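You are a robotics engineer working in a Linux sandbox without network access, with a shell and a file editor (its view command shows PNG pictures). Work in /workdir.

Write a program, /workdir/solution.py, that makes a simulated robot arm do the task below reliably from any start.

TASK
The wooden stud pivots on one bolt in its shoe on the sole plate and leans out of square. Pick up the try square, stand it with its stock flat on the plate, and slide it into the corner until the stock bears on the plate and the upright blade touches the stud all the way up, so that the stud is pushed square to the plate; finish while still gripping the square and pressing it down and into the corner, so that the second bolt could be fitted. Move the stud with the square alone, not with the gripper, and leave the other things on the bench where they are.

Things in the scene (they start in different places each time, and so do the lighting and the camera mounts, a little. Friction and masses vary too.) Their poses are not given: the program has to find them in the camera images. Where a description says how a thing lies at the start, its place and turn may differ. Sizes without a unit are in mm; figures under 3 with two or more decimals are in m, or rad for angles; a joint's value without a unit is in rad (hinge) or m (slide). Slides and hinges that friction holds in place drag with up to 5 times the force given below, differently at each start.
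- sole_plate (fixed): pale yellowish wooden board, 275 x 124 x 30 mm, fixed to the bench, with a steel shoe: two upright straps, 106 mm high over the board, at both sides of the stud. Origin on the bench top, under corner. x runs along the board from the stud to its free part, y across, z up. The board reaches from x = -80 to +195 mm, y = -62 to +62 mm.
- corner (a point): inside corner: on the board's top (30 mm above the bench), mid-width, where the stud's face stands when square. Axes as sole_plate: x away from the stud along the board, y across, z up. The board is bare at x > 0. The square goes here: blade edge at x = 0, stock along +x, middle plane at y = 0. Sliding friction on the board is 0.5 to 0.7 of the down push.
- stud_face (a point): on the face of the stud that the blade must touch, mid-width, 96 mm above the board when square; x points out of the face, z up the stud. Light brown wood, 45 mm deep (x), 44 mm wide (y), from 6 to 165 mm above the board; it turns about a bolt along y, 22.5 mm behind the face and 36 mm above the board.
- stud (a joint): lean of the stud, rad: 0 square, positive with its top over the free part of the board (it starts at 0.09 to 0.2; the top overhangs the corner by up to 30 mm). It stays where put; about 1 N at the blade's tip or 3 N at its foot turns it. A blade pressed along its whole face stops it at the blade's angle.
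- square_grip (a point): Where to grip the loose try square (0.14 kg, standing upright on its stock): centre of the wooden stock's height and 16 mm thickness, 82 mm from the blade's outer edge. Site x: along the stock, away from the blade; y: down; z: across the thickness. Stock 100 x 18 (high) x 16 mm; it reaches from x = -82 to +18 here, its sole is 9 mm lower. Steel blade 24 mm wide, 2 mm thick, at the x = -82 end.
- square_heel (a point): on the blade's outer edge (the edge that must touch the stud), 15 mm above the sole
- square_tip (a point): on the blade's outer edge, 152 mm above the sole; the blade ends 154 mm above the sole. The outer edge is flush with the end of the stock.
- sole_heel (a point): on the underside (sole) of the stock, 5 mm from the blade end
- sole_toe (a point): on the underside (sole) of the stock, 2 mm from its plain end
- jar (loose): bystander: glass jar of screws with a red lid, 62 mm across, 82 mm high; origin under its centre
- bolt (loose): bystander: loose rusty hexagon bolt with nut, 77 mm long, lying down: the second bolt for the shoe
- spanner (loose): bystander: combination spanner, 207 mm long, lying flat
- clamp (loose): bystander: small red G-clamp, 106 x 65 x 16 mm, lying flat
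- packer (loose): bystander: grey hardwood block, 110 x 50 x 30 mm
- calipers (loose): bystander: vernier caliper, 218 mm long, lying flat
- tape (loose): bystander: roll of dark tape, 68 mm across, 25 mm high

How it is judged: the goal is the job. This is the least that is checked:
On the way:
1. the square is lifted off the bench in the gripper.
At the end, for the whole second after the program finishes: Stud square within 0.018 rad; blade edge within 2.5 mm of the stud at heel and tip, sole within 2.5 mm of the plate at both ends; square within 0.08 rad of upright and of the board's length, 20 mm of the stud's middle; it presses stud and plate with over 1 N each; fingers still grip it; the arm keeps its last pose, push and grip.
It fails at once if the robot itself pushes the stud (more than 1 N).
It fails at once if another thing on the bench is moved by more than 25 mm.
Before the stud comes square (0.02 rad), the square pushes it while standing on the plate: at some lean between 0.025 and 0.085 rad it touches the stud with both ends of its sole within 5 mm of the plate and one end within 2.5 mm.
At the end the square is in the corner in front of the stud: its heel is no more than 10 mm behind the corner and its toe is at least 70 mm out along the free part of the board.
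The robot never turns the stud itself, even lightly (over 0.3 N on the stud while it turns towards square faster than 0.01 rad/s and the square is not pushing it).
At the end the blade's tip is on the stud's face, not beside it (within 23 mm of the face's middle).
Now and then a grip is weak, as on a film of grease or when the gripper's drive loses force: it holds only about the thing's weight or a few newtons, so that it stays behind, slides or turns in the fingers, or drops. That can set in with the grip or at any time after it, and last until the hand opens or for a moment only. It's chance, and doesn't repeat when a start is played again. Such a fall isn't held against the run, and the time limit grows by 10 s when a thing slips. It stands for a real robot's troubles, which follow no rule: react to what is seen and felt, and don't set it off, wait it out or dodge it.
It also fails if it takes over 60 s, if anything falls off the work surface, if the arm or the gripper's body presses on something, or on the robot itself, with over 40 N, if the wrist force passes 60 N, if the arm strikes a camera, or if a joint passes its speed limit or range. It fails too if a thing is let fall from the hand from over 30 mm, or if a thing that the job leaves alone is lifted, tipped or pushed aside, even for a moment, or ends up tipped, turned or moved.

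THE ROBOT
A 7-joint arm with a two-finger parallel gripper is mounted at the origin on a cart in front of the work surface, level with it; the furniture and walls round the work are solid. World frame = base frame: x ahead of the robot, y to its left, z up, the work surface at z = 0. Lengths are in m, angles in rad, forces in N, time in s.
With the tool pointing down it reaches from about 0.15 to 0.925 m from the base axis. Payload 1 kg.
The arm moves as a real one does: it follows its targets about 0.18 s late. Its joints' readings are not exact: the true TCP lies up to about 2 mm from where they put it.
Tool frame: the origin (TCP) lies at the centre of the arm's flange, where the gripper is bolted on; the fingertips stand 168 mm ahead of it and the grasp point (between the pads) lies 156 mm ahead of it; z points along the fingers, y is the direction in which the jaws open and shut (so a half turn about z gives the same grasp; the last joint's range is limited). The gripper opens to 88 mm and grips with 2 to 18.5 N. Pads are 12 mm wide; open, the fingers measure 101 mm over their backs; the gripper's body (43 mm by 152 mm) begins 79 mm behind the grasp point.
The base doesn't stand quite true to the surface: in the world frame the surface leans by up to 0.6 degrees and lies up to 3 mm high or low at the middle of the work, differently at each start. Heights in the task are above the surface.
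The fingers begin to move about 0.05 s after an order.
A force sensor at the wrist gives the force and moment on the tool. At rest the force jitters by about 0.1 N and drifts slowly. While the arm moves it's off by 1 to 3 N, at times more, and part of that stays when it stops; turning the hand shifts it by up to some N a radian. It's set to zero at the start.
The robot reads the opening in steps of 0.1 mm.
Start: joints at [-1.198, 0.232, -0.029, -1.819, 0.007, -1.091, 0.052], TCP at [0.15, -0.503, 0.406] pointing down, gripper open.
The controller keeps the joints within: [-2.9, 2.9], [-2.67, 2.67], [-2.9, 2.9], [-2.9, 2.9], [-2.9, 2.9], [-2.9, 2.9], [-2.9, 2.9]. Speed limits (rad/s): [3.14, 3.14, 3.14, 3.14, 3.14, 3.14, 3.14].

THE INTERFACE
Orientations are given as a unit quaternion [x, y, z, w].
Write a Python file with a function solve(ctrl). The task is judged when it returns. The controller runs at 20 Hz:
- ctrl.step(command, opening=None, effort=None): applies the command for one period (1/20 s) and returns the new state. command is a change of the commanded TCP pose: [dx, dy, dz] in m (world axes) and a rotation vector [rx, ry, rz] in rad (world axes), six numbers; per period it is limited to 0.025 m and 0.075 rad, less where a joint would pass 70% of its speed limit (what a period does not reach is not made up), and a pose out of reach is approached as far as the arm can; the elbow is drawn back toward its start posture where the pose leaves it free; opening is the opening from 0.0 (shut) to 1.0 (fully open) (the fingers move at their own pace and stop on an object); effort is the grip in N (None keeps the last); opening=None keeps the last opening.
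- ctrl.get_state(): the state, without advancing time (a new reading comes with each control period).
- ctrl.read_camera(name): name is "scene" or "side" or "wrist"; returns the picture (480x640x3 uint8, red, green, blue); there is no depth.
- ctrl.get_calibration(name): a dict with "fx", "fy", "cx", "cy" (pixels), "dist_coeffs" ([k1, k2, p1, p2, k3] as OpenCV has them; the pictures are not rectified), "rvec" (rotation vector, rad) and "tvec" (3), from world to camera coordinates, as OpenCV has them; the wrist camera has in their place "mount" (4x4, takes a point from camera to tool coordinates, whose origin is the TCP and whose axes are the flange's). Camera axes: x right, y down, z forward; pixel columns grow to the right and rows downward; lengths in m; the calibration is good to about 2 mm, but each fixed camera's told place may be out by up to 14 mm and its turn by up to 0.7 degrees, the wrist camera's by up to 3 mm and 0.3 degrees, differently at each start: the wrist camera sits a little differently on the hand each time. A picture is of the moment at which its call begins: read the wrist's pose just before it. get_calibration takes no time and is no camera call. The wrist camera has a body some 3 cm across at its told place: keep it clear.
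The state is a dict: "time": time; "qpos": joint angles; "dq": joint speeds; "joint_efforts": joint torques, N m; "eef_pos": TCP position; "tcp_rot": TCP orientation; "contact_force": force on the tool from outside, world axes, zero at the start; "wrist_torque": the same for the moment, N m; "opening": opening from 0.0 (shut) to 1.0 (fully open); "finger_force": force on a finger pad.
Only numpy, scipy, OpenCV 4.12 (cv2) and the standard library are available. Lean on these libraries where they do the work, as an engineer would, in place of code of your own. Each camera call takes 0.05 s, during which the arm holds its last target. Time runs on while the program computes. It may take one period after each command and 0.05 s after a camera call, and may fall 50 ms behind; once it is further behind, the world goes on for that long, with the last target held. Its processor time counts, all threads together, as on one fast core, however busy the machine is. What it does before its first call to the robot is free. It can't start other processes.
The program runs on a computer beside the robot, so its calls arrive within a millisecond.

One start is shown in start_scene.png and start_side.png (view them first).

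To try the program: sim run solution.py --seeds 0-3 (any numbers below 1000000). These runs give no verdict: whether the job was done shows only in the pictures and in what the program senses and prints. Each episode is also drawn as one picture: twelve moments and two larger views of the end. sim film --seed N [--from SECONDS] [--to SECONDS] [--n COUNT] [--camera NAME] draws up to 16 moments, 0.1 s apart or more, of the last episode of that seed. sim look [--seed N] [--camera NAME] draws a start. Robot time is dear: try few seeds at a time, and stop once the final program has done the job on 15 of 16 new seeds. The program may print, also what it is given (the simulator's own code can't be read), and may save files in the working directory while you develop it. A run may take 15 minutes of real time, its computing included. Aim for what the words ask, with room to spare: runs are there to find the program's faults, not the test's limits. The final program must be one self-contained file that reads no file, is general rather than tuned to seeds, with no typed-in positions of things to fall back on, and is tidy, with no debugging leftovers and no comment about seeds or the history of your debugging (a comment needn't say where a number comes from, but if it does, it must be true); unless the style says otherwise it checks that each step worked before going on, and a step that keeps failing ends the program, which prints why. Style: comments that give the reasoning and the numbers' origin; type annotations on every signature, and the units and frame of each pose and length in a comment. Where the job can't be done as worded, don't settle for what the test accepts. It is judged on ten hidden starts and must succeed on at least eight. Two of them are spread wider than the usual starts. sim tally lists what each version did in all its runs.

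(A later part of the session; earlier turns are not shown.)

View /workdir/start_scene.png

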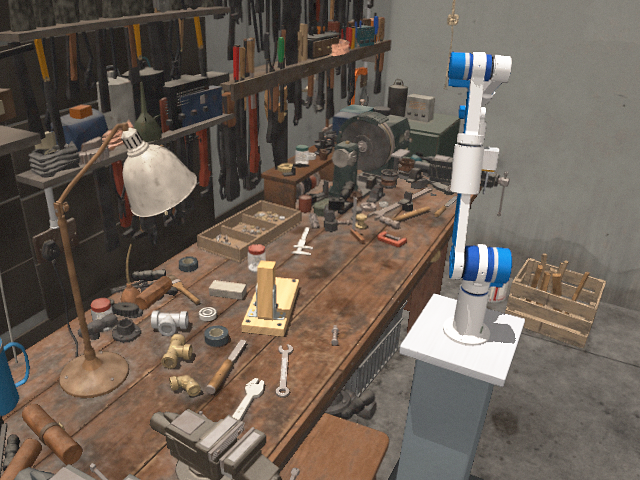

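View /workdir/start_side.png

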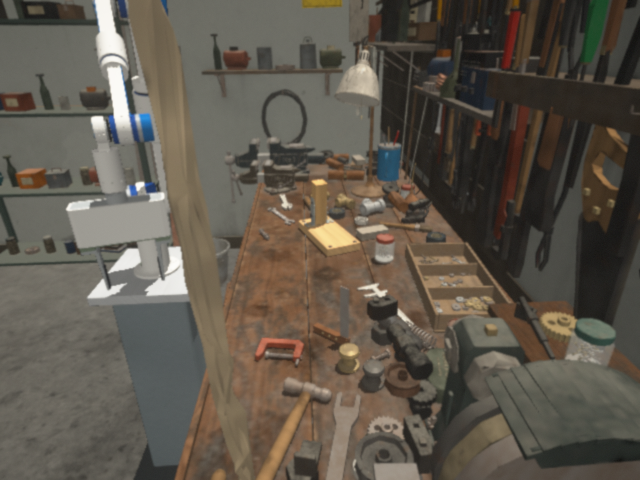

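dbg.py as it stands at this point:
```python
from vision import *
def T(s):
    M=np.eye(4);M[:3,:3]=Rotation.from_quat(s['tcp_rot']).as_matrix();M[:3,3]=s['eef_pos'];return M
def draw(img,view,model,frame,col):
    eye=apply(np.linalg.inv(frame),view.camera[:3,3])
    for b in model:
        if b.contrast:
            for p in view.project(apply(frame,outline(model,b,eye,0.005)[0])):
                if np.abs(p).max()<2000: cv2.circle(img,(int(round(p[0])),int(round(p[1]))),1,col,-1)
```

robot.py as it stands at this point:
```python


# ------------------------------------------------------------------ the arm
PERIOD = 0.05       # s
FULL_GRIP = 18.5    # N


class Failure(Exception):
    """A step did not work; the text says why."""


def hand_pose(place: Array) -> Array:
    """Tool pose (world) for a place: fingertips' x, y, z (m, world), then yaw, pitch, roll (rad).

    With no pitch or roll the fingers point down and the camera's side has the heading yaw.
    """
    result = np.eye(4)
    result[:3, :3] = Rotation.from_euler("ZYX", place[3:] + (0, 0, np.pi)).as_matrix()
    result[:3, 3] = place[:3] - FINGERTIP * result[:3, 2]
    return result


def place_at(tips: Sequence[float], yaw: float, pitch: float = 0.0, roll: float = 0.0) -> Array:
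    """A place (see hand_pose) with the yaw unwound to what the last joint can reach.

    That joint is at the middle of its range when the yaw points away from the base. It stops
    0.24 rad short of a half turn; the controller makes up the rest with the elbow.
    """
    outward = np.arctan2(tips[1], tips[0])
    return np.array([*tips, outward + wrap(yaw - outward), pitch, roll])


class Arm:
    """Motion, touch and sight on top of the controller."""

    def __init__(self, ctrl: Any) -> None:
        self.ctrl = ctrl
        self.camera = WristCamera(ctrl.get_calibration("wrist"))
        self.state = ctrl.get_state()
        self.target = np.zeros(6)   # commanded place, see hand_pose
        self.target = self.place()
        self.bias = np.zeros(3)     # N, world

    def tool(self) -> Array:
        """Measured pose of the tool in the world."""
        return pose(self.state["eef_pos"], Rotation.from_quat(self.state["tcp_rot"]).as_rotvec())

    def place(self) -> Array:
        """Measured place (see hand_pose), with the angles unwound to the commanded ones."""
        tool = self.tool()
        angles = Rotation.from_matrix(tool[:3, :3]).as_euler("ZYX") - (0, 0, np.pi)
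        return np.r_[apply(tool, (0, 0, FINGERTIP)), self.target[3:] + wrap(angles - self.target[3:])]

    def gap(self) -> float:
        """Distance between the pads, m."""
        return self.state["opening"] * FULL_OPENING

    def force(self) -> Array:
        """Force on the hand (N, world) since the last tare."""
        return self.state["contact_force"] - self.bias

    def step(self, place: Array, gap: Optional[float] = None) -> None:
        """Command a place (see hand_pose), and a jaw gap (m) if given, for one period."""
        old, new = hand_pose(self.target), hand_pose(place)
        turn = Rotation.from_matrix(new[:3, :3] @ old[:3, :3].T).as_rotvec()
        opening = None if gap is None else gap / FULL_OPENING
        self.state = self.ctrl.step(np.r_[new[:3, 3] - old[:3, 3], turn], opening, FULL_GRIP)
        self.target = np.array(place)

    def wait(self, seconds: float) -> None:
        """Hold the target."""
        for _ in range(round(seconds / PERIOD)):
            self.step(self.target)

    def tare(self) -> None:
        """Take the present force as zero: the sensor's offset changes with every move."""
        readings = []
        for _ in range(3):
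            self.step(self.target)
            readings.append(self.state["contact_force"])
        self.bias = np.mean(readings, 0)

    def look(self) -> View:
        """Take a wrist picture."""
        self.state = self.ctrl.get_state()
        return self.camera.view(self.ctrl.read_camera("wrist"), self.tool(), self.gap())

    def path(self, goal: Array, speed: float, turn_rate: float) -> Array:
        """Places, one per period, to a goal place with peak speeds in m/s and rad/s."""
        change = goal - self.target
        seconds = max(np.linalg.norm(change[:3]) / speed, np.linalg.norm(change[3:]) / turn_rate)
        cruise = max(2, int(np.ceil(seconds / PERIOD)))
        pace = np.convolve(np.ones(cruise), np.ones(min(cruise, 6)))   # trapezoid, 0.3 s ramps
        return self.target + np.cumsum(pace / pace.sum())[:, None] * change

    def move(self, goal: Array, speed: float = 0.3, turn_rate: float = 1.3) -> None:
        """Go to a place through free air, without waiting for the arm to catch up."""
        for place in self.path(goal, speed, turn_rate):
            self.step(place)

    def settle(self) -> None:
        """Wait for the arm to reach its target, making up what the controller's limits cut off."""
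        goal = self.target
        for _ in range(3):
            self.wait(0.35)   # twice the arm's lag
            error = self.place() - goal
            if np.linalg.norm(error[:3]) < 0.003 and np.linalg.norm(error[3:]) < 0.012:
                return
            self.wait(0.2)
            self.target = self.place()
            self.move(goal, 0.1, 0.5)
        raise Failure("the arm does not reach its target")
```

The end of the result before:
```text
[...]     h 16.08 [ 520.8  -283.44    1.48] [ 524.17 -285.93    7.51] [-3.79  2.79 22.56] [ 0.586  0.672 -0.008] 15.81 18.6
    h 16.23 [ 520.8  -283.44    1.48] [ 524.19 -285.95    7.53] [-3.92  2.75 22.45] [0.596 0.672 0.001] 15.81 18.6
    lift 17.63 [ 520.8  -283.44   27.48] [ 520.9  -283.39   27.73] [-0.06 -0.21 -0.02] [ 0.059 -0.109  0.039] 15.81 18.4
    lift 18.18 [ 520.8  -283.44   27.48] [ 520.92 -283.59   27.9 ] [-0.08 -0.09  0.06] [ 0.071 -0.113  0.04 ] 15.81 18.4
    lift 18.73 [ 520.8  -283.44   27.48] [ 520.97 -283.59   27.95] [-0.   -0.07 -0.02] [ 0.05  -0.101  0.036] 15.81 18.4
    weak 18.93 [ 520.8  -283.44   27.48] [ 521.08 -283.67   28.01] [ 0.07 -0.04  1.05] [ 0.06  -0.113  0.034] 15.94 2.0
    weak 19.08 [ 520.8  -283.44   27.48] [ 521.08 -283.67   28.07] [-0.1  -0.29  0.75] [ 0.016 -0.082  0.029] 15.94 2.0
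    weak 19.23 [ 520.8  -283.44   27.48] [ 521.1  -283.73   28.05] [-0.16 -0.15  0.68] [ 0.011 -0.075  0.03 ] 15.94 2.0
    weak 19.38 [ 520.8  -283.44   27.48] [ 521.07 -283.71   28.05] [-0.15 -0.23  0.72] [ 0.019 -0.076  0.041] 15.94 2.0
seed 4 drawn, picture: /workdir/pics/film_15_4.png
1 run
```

```bash
cd /workdir; cat > t2.py <<'E'
import pickle
from dbg import *
np.set_printoptions(precision=4,suppress=True)
c,f,ims=pickle.load(open('exp.pkl','rb'));cam=WristCamera(c);I=[]
rel=np.linalg.inv(T(ims[0][0]))@f
for s,i in ims:
    v=cam.view(i,T(s),s['opening']*.088)
    q=fit_model([v],(STOCK,),T(s)@rel,(.01,.003,.004,.002,.1,.01),(.005,.002,.001))
    r=np.linalg.inv(T(s))@q.frame
    print(Rotation.from_quat(s['tcp_rot']).as_euler('ZYX'),s['qpos'],apply(r,(.062,0,.011))*1e3,(Rotation.from_matrix(r[:3,:3]@rel[:3,:3].T)).as_rotvec(),round(q.support,2))
    i=cv2.remap(i,*cam.maps,1);i[v.clear<.5]//=2;draw(i,v,SQUARE,q.frame,(0,255,0));I.append(i)
cv2.imwrite('m1.png',np.vstack([np.hstack(I[:3]),np.hstack([I[5],I[6],I[8]])])[...,::-1])
E
python3 t2.py; sim film --seed 4 --from 12 --to 19.4 --n 4 --camera side
```

View /workdir/m1.png

View /workdir/pics/film_15_4.png

```text
[ 1.3064 -0.0011  3.1412] [-0.4707  0.6195  0.0322 -1.8448 -0.028  -0.6776 -1.729 ] [ -0.2005   2.0329 169.5323] [-0.0001  0.0379  0.002 ] 0.96
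[1.3057 0.0017 3.1332] [-0.4533  0.626   0.0081 -1.8363 -0.0079 -0.6707 -1.7463] [ -0.0652   1.9088 168.6149] [-0.      0.039   0.0034] 1.0
[ 1.3066 -0.0012 -3.1415] [-0.4517  0.5934  0.007  -1.8332 -0.0042 -0.7153 -1.7493] [ -0.2141   2.0463 169.5961] [-0.0001  0.0375  0.0021] 0.96
[ 1.3064 -0.001   3.1414] [-0.4513  0.5933  0.0062 -1.8329 -0.0037 -0.7153 -1.7498] [ -0.2091   2.0321 169.5508] [-0.0001  0.036   0.002 ] 0.96
[ 1.3064 -0.001   3.1413] [-0.4508  0.5933  0.0056 -1.8328 -0.0032 -0.7154 -1.7502] [ -0.2456   2.0812 169.7828] [-0.0001  0.0358  0.0021] 0.96
[ 1.3065 -0.001   3.141 ] [-0.4508  0.5933  0.0055 -1.8326 -0.0031 -0.7153 -1.7503] [ -0.27     1.2948 166.5483] [-0.0019  0.2186  0.0201] 0.98
[ 1.3064 -0.001   3.1411] [-0.4507  0.5933  0.0054 -1.8325 -0.003  -0.7156 -1.7504] [ -0.2661   1.2869 166.5297] [-0.0019  0.2187  0.0201] 0.99
[ 1.3063 -0.001   3.1411] [-0.4508  0.5933  0.0054 -1.8324 -0.003  -0.7155 -1.7503] [ -0.2571   1.2607 166.4684] [-0.0019  0.2186  0.0202] 0.99
[ 1.3062 -0.0011  3.1411] [-0.4508  0.5933  0.0053 -1.8324 -0.0028 -0.7156 -1.7504] [ -0.268    1.2968 166.5701] [-0.0019  0.2186  0.0201] 0.95
picture: /workdir/pics/part_0_4.png
```

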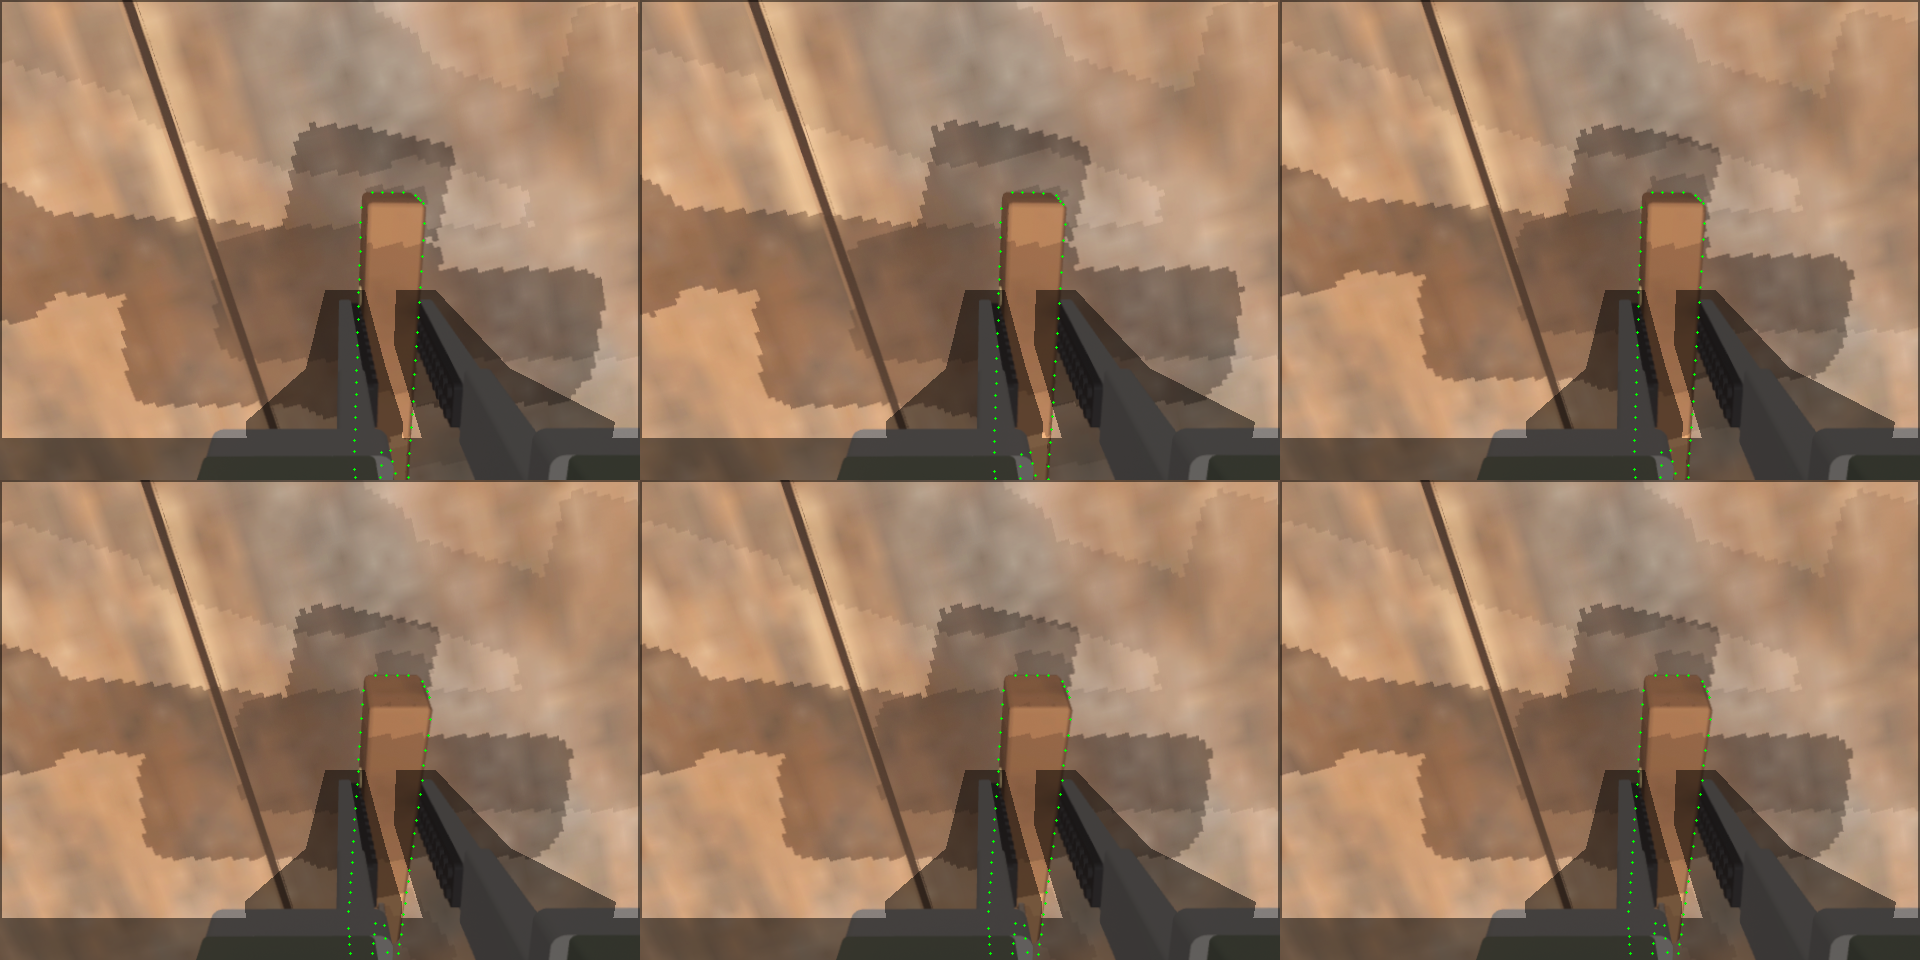

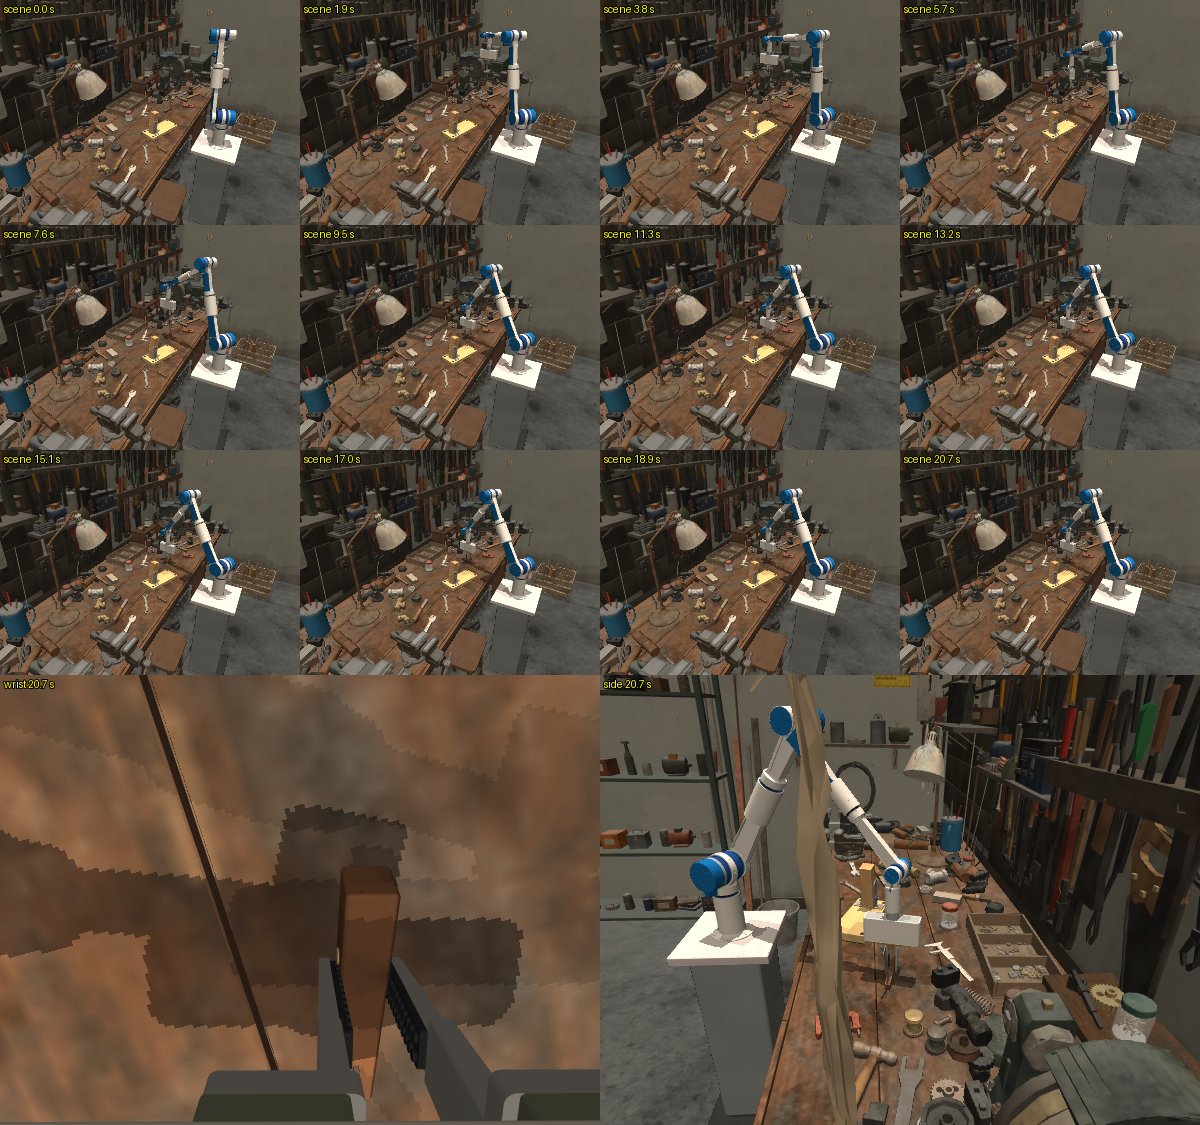

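```bash
cd /workdir; cat >> vision.py <<'E'


def find_jar(views: Sequence[View], centre: Sequence[float], half: Sequence[float]) -> Optional[Array]:
    """Middle (x, y; m, world) of the jar's red lid within centre +- half, or None if not in view."""
    grid = bench_grid(centre, half, JAR_HEIGHT)
    cells = int(1.6 * JAR_RADIUS / CELL)
    disc = cv2.getStructuringElement(cv2.MORPH_ELLIPSE, (cells, cells)).astype(np.float32)
    # The lid is red with less green than any wood; the clamp's frame is too thin to fill the disc.
    lid = np.max([(view.read(YELLOW, grid) < -0.04) & (view.read(RED, grid) > 0.4) for view in views], 0)
    _, share, _, (column, row) = cv2.minMaxLoc(cv2.filter2D(lid.astype(np.float32), -1, disc / disc.sum()))
    return grid[row, column, :2] if share > 0.75 else None
E
sed -i 's/^PIVOT = .*/JAR_RADIUS = 0.031\nJAR_HEIGHT = 0.082/' vision.py
python3 - <<'E'
s=open('robot.py').read()
s=s.replace('''        for place in self.path(goal, speed, turn_rate):
            self.step(place)
''','''        start, before = self.target, self.force()
        for place in self.path(goal, speed, turn_rate):
            self.step(place)
            if np.linalg.norm(self.force()) > np.linalg.norm(before) + BUMP:
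                self.target = self.target
                raise Failure("the hand bumped into something")

    def rise(self, height: float) -> None:
        """Move the fingertips straight up or down to a height (m, world)."""
        self.move(np.r_[self.target[:2], height, self.target[3:]], 0.2)

    def set_gap(self, gap: float) -> None:
        """Move the jaws to a gap (m), or until they stop on something."""
        self.step(self.target, gap)
        self.wait(0.1)
        for _ in range(20):
            before = self.gap()
            self.step(self.target)
            if abs(self.gap() - before) < 0.0003:
                return

    def touch_down(self, depth: float, force: float) -> float:
        """Creep down by up to depth (m) until force (N) is felt; the fingertips' height (m, world)."""
        self.tare()
        for _ in range(int(depth / (CREEP * PERIOD))):
            self.step(self.target - (0, 0, CREEP * PERIOD, 0, 0, 0))
            if self.force()[2] > force:
                return float(self.place()[2])
        raise Failure("felt no surface under the hand")
''').replace('''                self.target = self.target
''','').replace("start, before = self.target, self.force()","before = self.force()")
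s=s.replace('''FULL_GRIP = 18.5    # N
''','''FULL_GRIP = 18.5    # N
BUMP = 15.0         # N; the sensor's own offset was seen to change by 7 N over a half turn
CREEP = 0.008       # m/s; with a lag of 0.18 s and about 5 N/mm, a touch overshoots by 7 N
''')
open('robot.py','w').write(s)
E
cat > task.py <<'E'


# ------------------------------------------------------------------ the job
GRIP_X = 0.062
TIP_CLEARANCE = 0.004
OPEN_GAP = 0.044
SET_DOWN_X = 0.045
DOWN_PUSH = 14.0
STUD_DRAG = 5.0

# Grip frame: the square's frame moved to the middle of the pads' contact.
GRIP = pose((GRIP_X, 0, (TIP_CLEARANCE + STOCK_HEIGHT) / 2))
TOE = Box((-0.01, -0.008, -GRIP[2, 3]), (STOCK_LENGTH - GRIP_X, 0.008, STOCK_HEIGHT - GRIP[2, 3]),
          RED, STOCK.contrast)


class Slip(Failure):
    """The square is no longer where the hand took hold of it."""


@dataclass
class Bench:
    """What has been found so far, in the world frame."""
    corner: Array             # pose
    square: Array             # pose when last seen or put down
    jar: Optional[Array]      # x, y in m
    level: float = 0.0        # m, fingertip height at which the bench was felt


def over_plate(corner: Array, points: Array) -> Array:
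    """How far (m) points (m, world) lie inside the board's outline; negative outside."""
    local = apply(np.linalg.inv(corner), points)[..., :2]
    return np.minimum(local - BOARD.low[:2], BOARD.high[:2] - local).min(-1)


def stock_line(place: Array) -> Array:
    """Points (m, world) along the held stock, from heel to toe, with the hand at a place."""
    along = np.linspace(0, STOCK_LENGTH, 6) - GRIP_X
    return apply(level_pose(place[:3], place[3]), np.outer(along, (1, 0, 0)))


def look_from(arm: Arm, place: Array) -> View:
    """Take a wrist picture at rest at a place (see hand_pose)."""
    arm.move(place)
    arm.settle()
    return arm.look()


def survey(arm: Arm) -> Bench:
    """Find the plate, the square and the jar from above."""
    arm.step(arm.target, 0.0)   # shut fingers hide the least
    views = [look_from(arm, place_at((x, y, 0.37), -np.pi / 2))
             for x, y in ((0.43, -0.45), (0.50, -0.22), (0.44, 0.03))]
    centre, half = (0.48, -0.15), (0.30, 0.55)
    plate = find_plate(views, centre, half)
    middle = apply(plate.frame, (0.06, 0, 0))
    views.append(look_from(arm, place_at((middle[0], middle[1] - 0.02, 0.30), -np.pi / 2)))
    plate = find_plate(views[-2:], middle[:2], (0.25, 0.25))
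    if plate.support < 0.6:
        raise Failure("cannot find the sole plate")
    square = find_square(views, (0.48, -0.28), (0.26, 0.38), 0.0)
    if square.support < 0.4:
        raise Failure("cannot find the square")
    return Bench(plate.frame, square.frame, find_jar(views, centre, (0.4, 0.55)))


class Hold:
    """Watches the gripped square: the wrist camera sees the stock's toe beyond the fingers."""

    def __init__(self, arm: Arm) -> None:
        self.arm = arm
        # Pose of the grip frame in the tool frame, as it is meant to be.
        self.seat = pose((0, 0, FINGERTIP + TIP_CLEARANCE - GRIP[2, 3]), (np.pi, 0, 0))
        first = self.measure((0.006, 0.004, 0.004, 0.001, 0.01, 0.02))
        if first.support < 0.3:
            raise Slip("the stock is not between the fingers")
        self.seat = first.frame
        self.doubts = 0

    def measure(self, freedom: Sequence[float]) -> Fit:
        """Fit the grip frame's pose in the tool frame; see fit_model for freedom."""
        view = self.arm.look()
        tool = self.arm.tool()
        fit = fit_model([view], (TOE,), tool @ self.seat, freedom, (0.006, 0.002))
        return Fit(np.linalg.inv(tool) @ fit.frame, fit.support)

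    def check(self) -> None:
        """Raise Slip if the square has moved in the fingers."""
        if abs(self.arm.gap() - STOCK_THICKNESS) > 0.003:
            raise Slip("the stock has left the fingers")
        for _ in range(2):
            fit = self.measure((0.01, 0.0002, 0.002, 0.001, 0.2, 0.001))
            toe = (TOE.high[0], 0, 0)
            shift = apply(np.linalg.inv(self.seat) @ fit.frame, toe) - toe
            LOG('hold', shift * 1e3, fit.support)
            if fit.support > 0.25 and abs(shift[0]) < 0.0025 and abs(shift[2]) < 0.004:
                return
        raise Slip("the square has moved in the fingers")


def take_hold(arm: Arm, bench: Bench) -> Hold:
    """Look closely at the standing square and grip its stock."""
    frame = bench.square
    arm.step(arm.target, OPEN_GAP)
    views = []
    for height in (0.19, 0.06):
        if views or arm.target[2] > frame[2, 3] + 0.15:
            views.append(look_from(arm, place_at(apply(frame, (GRIP_X, 0, height)), heading(frame))))
        else:
            continue
        fit = fit_model(views, SQUARE, frame, (0.01, 0.01, 0.003, 0.005, 0.005, 0.05),
                        (0.010, 0.005, 0.002))
        frame = fit.frame
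        LOG('close', frame[:3, 3], heading(frame), fit.support)
        if fit.support < 0.4:
            raise Failure("the square is not standing where it was seen")
        frame = level_pose(frame[:3, 3], heading(frame))
    bench.square = frame
    arm.move(place_at(apply(frame, (GRIP_X, 0, 0.012)), heading(frame)), 0.12)
    arm.wait(0.2)
    level = arm.touch_down(0.024, 3.0)
    LOG('touch', level - frame[2, 3])
    bench.level = level - (PLATE_HEIGHT if on_plate(bench) else 0.0)
    arm.rise(level + TIP_CLEARANCE)
    arm.wait(0.2)
    arm.set_gap(0.0)
    if abs(arm.gap() - STOCK_THICKNESS) > 0.002:
        raise Slip("the fingers did not shut on the stock")
    return Hold(arm)


def on_plate(bench: Bench) -> bool:
    """Whether the square was last seen on the plate."""
    return bool(over_plate(bench.corner, apply(bench.square, (GRIP_X, 0, 0))) > 0)


def carry_route(arm: Arm, bench: Bench) -> Array:
    """Places, one per period, that take the held square to just above the plate."""
    goal = place_at(apply(bench.corner, (SET_DOWN_X + GRIP_X, 0, 0)), heading(bench.corner))
    lined_up = place_at(apply(bench.corner, (SET_DOWN_X + GRIP_X + 0.035, 0, 0)), heading(bench.corner))
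    start = arm.target
    first = arm.path(np.r_[lined_up[:2], start[2], lined_up[3:]], 0.12, 1.0)
    route = np.vstack([first, first[-1] + arm.path(start + np.r_[goal[:2] - lined_up[:2], 0, 0, 0, 0], 0.12, 1.0) - start])
    lines = np.array([stock_line(place) for place in route])
    sole = np.where(over_plate(bench.corner, lines).max(1) > -0.025, PLATE_HEIGHT + 0.011, 0.022)
    if bench.jar is not None:
        near = np.linalg.norm(lines[..., :2] - bench.jar, axis=2).min(1) < JAR_RADIUS + 0.030
        sole[near] = JAR_HEIGHT + 0.012
    index = np.arange(len(route))
    sole = (sole - 0.003 * np.abs(index - index[:, None])).max(1)
    route[:, 2] = bench.level + TIP_CLEARANCE + sole
    return route


def carry(arm: Arm, bench: Bench, hold: Hold) -> None:
    """Lift the square and bring it over the plate."""
    route = carry_route(arm, bench)
    arm.rise(arm.target[2] + 0.010)
    arm.wait(0.25)
    hold.check()
    arm.rise(route[0, 2])
    for count, place in enumerate(route):
        arm.step(place)
        if count % 3 == 0:
            hold.check()
    arm.settle()
    hold.check()


def push_home(arm: Arm, bench: Bench, hold: Hold) -> None:
    """Press the square on the plate and slide it into the corner."""
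    along, across = bench.corner[:2, 0], bench.corner[:2, 1]
    upright = arm.target[3:].copy()
    level = arm.touch_down(0.025, 3.0)
    hold.check()

    def heel() -> Array:
        return apply(np.linalg.inv(bench.corner), arm.place()[:3]) - (GRIP_X, 0, 0)

    def push() -> float:
        return float(arm.force()[:2] @ along)

    count = 0

    def advance(distance: float) -> None:
        nonlocal count
        count += 1
        change = np.zeros(6)
        change[:2] = -distance * along
        change[2] = np.clip(3e-5 * (arm.force()[2] - DOWN_PUSH), -3e-4, 3e-4)
        change[3:] = 0.08 * (upright - arm.place()[3:])
        arm.step(arm.target + change)
        LOG('p', heel() * 1e3, round(push(), 1), round(arm.force()[:2] @ across, 1), round(arm.force()[2], 1), (arm.place()[3:] - upright) * 1e3, round((arm.place()[2] - level) * 1e3, 2), round(arm.state['wrist_torque'][:2] @ across + 0.161 * push(), 2))
        if count % 4 == 0:
            hold.check()

    for _ in range(30):
        advance(0.0)
        if arm.force()[2] > DOWN_PUSH - 3:
            break
    final_push = 0.7 * (DOWN_PUSH + 1.4) + STUD_DRAG + 3.0
    for _ in range(200):
        if push() > final_push - 1.5:
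            break
        if heel()[0] < -0.010:
            raise Slip("no stop was felt at the corner")
        advance(PERIOD * (0.016 if heel()[0] > 0.007 else 0.007))
    for _ in range(24):
        advance(np.clip(4e-5 * (final_push - push()), -3e-4, 3e-4))
    hold.check()


def solve(ctrl: Any) -> None:
    """Square the stud with the try square."""
    cv2.setNumThreads(1)
    arm = Arm(ctrl)
    try:
        bench = survey(arm)
        LOG('bench', bench.corner[:3, 3], heading(bench.corner), bench.square[:3, 3], heading(bench.square), bench.jar)
        hold = take_hold(arm, bench)
        carry(arm, bench, hold)
        push_home(arm, bench, hold)
        AFTER(arm, bench)
    except Failure as reason:
        print(f"Stopped: {reason}.")
E
cat > tail.py <<'E'

import pickle
np.set_printoptions(precision=3,suppress=True,linewidth=200)
_solve=solve; _c=None; _last={}
def LOG(tag,*a):
    t=_c.get_state()['time']
    if tag in('p','hold') and t-_last.get(tag,0)<(0.24 if tag=='p' else .7): return
    _last[tag]=t; print(round(t,2),tag,*[round(x,3) if isinstance(x,float) else x for x in a])
def AFTER(arm,bench):
    for k in range(3): arm.wait(.35); LOG('after',arm.force())
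def solve(ctrl):
    global _c; _c=ctrl; _last.clear(); _solve(ctrl)
E
cat vision.py robot.py task.py tail.py > dev.py; sim run dev.py --seeds 0-1
```

```text
seed 0: ran (13.29 s, 0.09 s of it while the program computed)
  peaks (forces smoothed over 0.04 s; joint_speed as a share of its limit): {'wrist_N': 0.73, 'joint_speed': 0.69}
  printed:
    Stopped: the arm does not reach its target.
seed 1: ran (32.51 s, 0.56 s of it while the program computed)
  peaks (forces smoothed over 0.04 s; joint_speed as a share of its limit): {'wrist_N': 23.54, 'joint_speed': 0.24}
  printed:
    6.66 bench [0.525 0.246 0.028] -1.205 [ 0.445 -0.153 -0.005] -1.372 [0.674 0.002]
    8.76 close [ 0.445 -0.153 -0.003] -1.367 0.929
    9.86 close [ 0.445 -0.153 -0.002] -1.368 0.908
    12.21 touch 0.003
    13.36 hold [-0.456  0.011  0.781] 0.773
    14.21 hold [-0.584  0.033  0.661] 0.882
    15.01 hold [-0.626  0.007  0.585] 0.921
    15.81 hold [-0.529  0.045  1.076] 0.898
    16.61 hold [-0.601  0.016  0.483] 0.76
    17.41 hold [-0.616  0.02   0.497] 0.929
    18.21 hold [-0.602  0.039  0.695] 0.955
    20.86 hold [-0.643 -0.017  0.092] 0.94
    20.91 p [45.128  0.173  6.394] -0.7 -2.4 8.0 [ 0.055 -1.107  0.729] -0.01 0.02
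    21.16 p [45.155  0.356  6.359] -1.1 -3.3 12.1 [ 0.113 -1.091  1.457] -0.05 0.02
    21.41 p [45.146  0.352  6.324] 1.2 -3.3 12.0 [-0.862 -2.666  1.622] -0.09 -0.02
    21.61 hold [-0.615 -0.016 -0.126] 0.933
    21.66 p [44.115  1.013  6.327] 2.6 -1.1 11.0 [-2.683 -3.807  3.461] -0.08 -0.06
    21.91 p [41.434  1.736  6.314] 2.8 -1.0 11.1 [-2.617 -3.123  4.128] -0.08 -0.06
    22.16 p [38.728  2.306  6.303] 3.0 -0.5 11.8 [-2.282 -2.578  4.495] -0.08 -0.08
    22.36 hold [-0.596 -0.008  0.08 ] 0.959
    22.41 p [35.88   2.743  6.307] 3.2 -0.4 12.3 [-1.916 -2.004  4.123] -0.06 -0.08
    22.66 p [32.891  3.014  6.291] 3.4 -0.3 12.9 [-1.461 -1.488  3.381] -0.07 -0.09
    22.91 p [29.879  3.249  6.28 ] 3.3 0.1 13.1 [-1.101 -1.111  2.721] -0.06 -0.12
    23.11 hold [-0.625 -0.013  0.035] 0.958
    23.16 p [26.672  3.421  6.233] 3.6 -0.1 13.2 [-0.615 -0.708  2.074] -0.09 -0.08
    23.41 p [23.527  3.568  6.244] 3.6 -0.2 13.6 [-0.446 -0.398  1.627] -0.07 -0.11
    23.66 p [20.243  3.728  6.24 ] 3.7 -0.3 13.7 [-0.094 -0.122  1.357] -0.05 -0.1
    23.86 hold [-0.597  0.001  0.146] 0.963
    23.91 p [16.931  3.865  6.228] 3.6 -0.2 13.9 [0.018 0.118 1.064] -0.05 -0.11
    24.16 p [13.951  3.969  6.226] 4.4 -0.1 13.5 [ 0.052 -0.104  0.904] -0.03 -0.13
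    24.41 p [11.222  4.016  6.227] 4.2 -0.1 12.8 [-0.592 -0.327  0.67 ] -0.02 -0.14
    24.61 hold [-0.588  0.023  0.301] 0.958
    24.66 p [7.918 4.154 6.21 ] 4.3 -0.1 13.2 [-0.307 -0.08   0.627] -0.02 -0.14
    24.91 p [5.257 4.248 6.208] 4.8 -0.0 14.1 [-0.487 -0.404  0.639] -0.01 -0.1
    25.16 p [3.642 4.287 6.185] 4.7 0.2 14.4 [-0.539 -0.399  0.578] -0.02 -0.12
    25.36 hold [-0.59   0.005  0.217] 0.958
    25.41 p [2.172 4.312 6.193] 4.7 0.1 14.4 [-0.4   -0.234  0.512] -0.01 -0.12
    25.66 p [0.732 4.306 6.19 ] 4.8 0.1 14.5 [-0.212 -0.079  0.26 ] -0.0 -0.12
    25.91 p [-0.607  4.267  6.169] 5.0 0.4 14.1 [-0.027 -0.141  0.077] -0.02 -0.17
    26.11 hold [-0.57   0.016  0.11 ] 0.956
    26.16 p [-0.576  4.268  6.181] 6.3 0.5 13.2 [-1.465 -1.117  0.308] -0.0 -0.13
    26.41 p [-0.579  4.271  6.199] 7.5 0.8 13.0 [-2.454 -1.932  0.345] 0.01 -0.15
    26.66 p [-0.643  4.242  6.188] 8.8 1.1 13.0 [-3.09  -2.48   0.262] 0.0 -0.16
    26.86 hold [-0.527  0.068 -0.033] 0.941
    26.91 p [-0.637  4.243  6.179] 9.9 1.1 13.1 [-3.379 -2.981  0.264] -0.0 -0.19
    27.16 p [-0.637  4.24   6.163] 11.0 1.4 13.0 [-3.433 -3.378  0.238] -0.02 -0.21
    27.41 p [-0.68   4.26   6.189] 12.0 1.2 13.1 [-3.443 -3.634  0.279] 0.01 -0.23
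    27.61 hold [-0.5    0.074 -0.076] 0.936
    27.66 p [-0.653  4.207  6.149] 13.3 1.5 13.0 [-3.6   -3.687  0.216] -0.03 -0.22
    27.91 p [-0.735  4.219  6.157] 14.3 1.6 13.1 [-3.873 -3.615  0.244] -0.03 -0.27
    28.16 p [-0.711  4.246  6.206] 15.5 1.7 13.2 [-4.108 -3.644  0.323] 0.02 -0.29
    28.36 hold [-0.463  0.081 -0.149] 0.956
    28.41 p [-0.757  4.253  6.17 ] 16.7 1.9 13.0 [-4.316 -3.6    0.388] -0.01 -0.29
    28.66 p [-0.754  4.27   6.215] 17.9 1.9 12.6 [-4.599 -3.59   0.541] 0.03 -0.31
    28.91 p [-0.763  4.201  6.151] 18.6 1.3 13.8 [-3.895 -3.272  0.362] -0.03 -0.33
    29.11 hold [-0.486  0.037 -0.063] 0.96
    29.16 p [-0.775  4.176  6.158] 19.3 1.5 13.5 [-2.282 -3.005  0.344] -0.02 -0.38
    29.41 p [-0.785  4.227  6.164] 18.9 1.3 14.0 [-1.551 -2.177  0.506] -0.02 -0.38
    29.66 p [-0.782  4.242  6.152] 18.6 1.2 14.4 [-1.155 -1.44   0.545] -0.03 -0.36
    29.86 hold [-0.457  0.019  0.183] 0.956
    29.91 p [-0.786  4.223  6.154] 18.6 1.3 13.7 [-0.981 -0.906  0.417] -0.03 -0.36
    30.51 after [  7.644 -17.334  14.413]
    30.86 after [  7.674 -17.602  14.62 ]
    31.21 after [  7.4   -17.114  14.673]
seed 0 drawn, picture: /workdir/pics/film_17_0.png
seed 1 drawn, picture: /workdir/pics/film_17_1.png
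2 run
```

View /workdir/pics/film_17_1.png

View /workdir/pics/film_17_0.png

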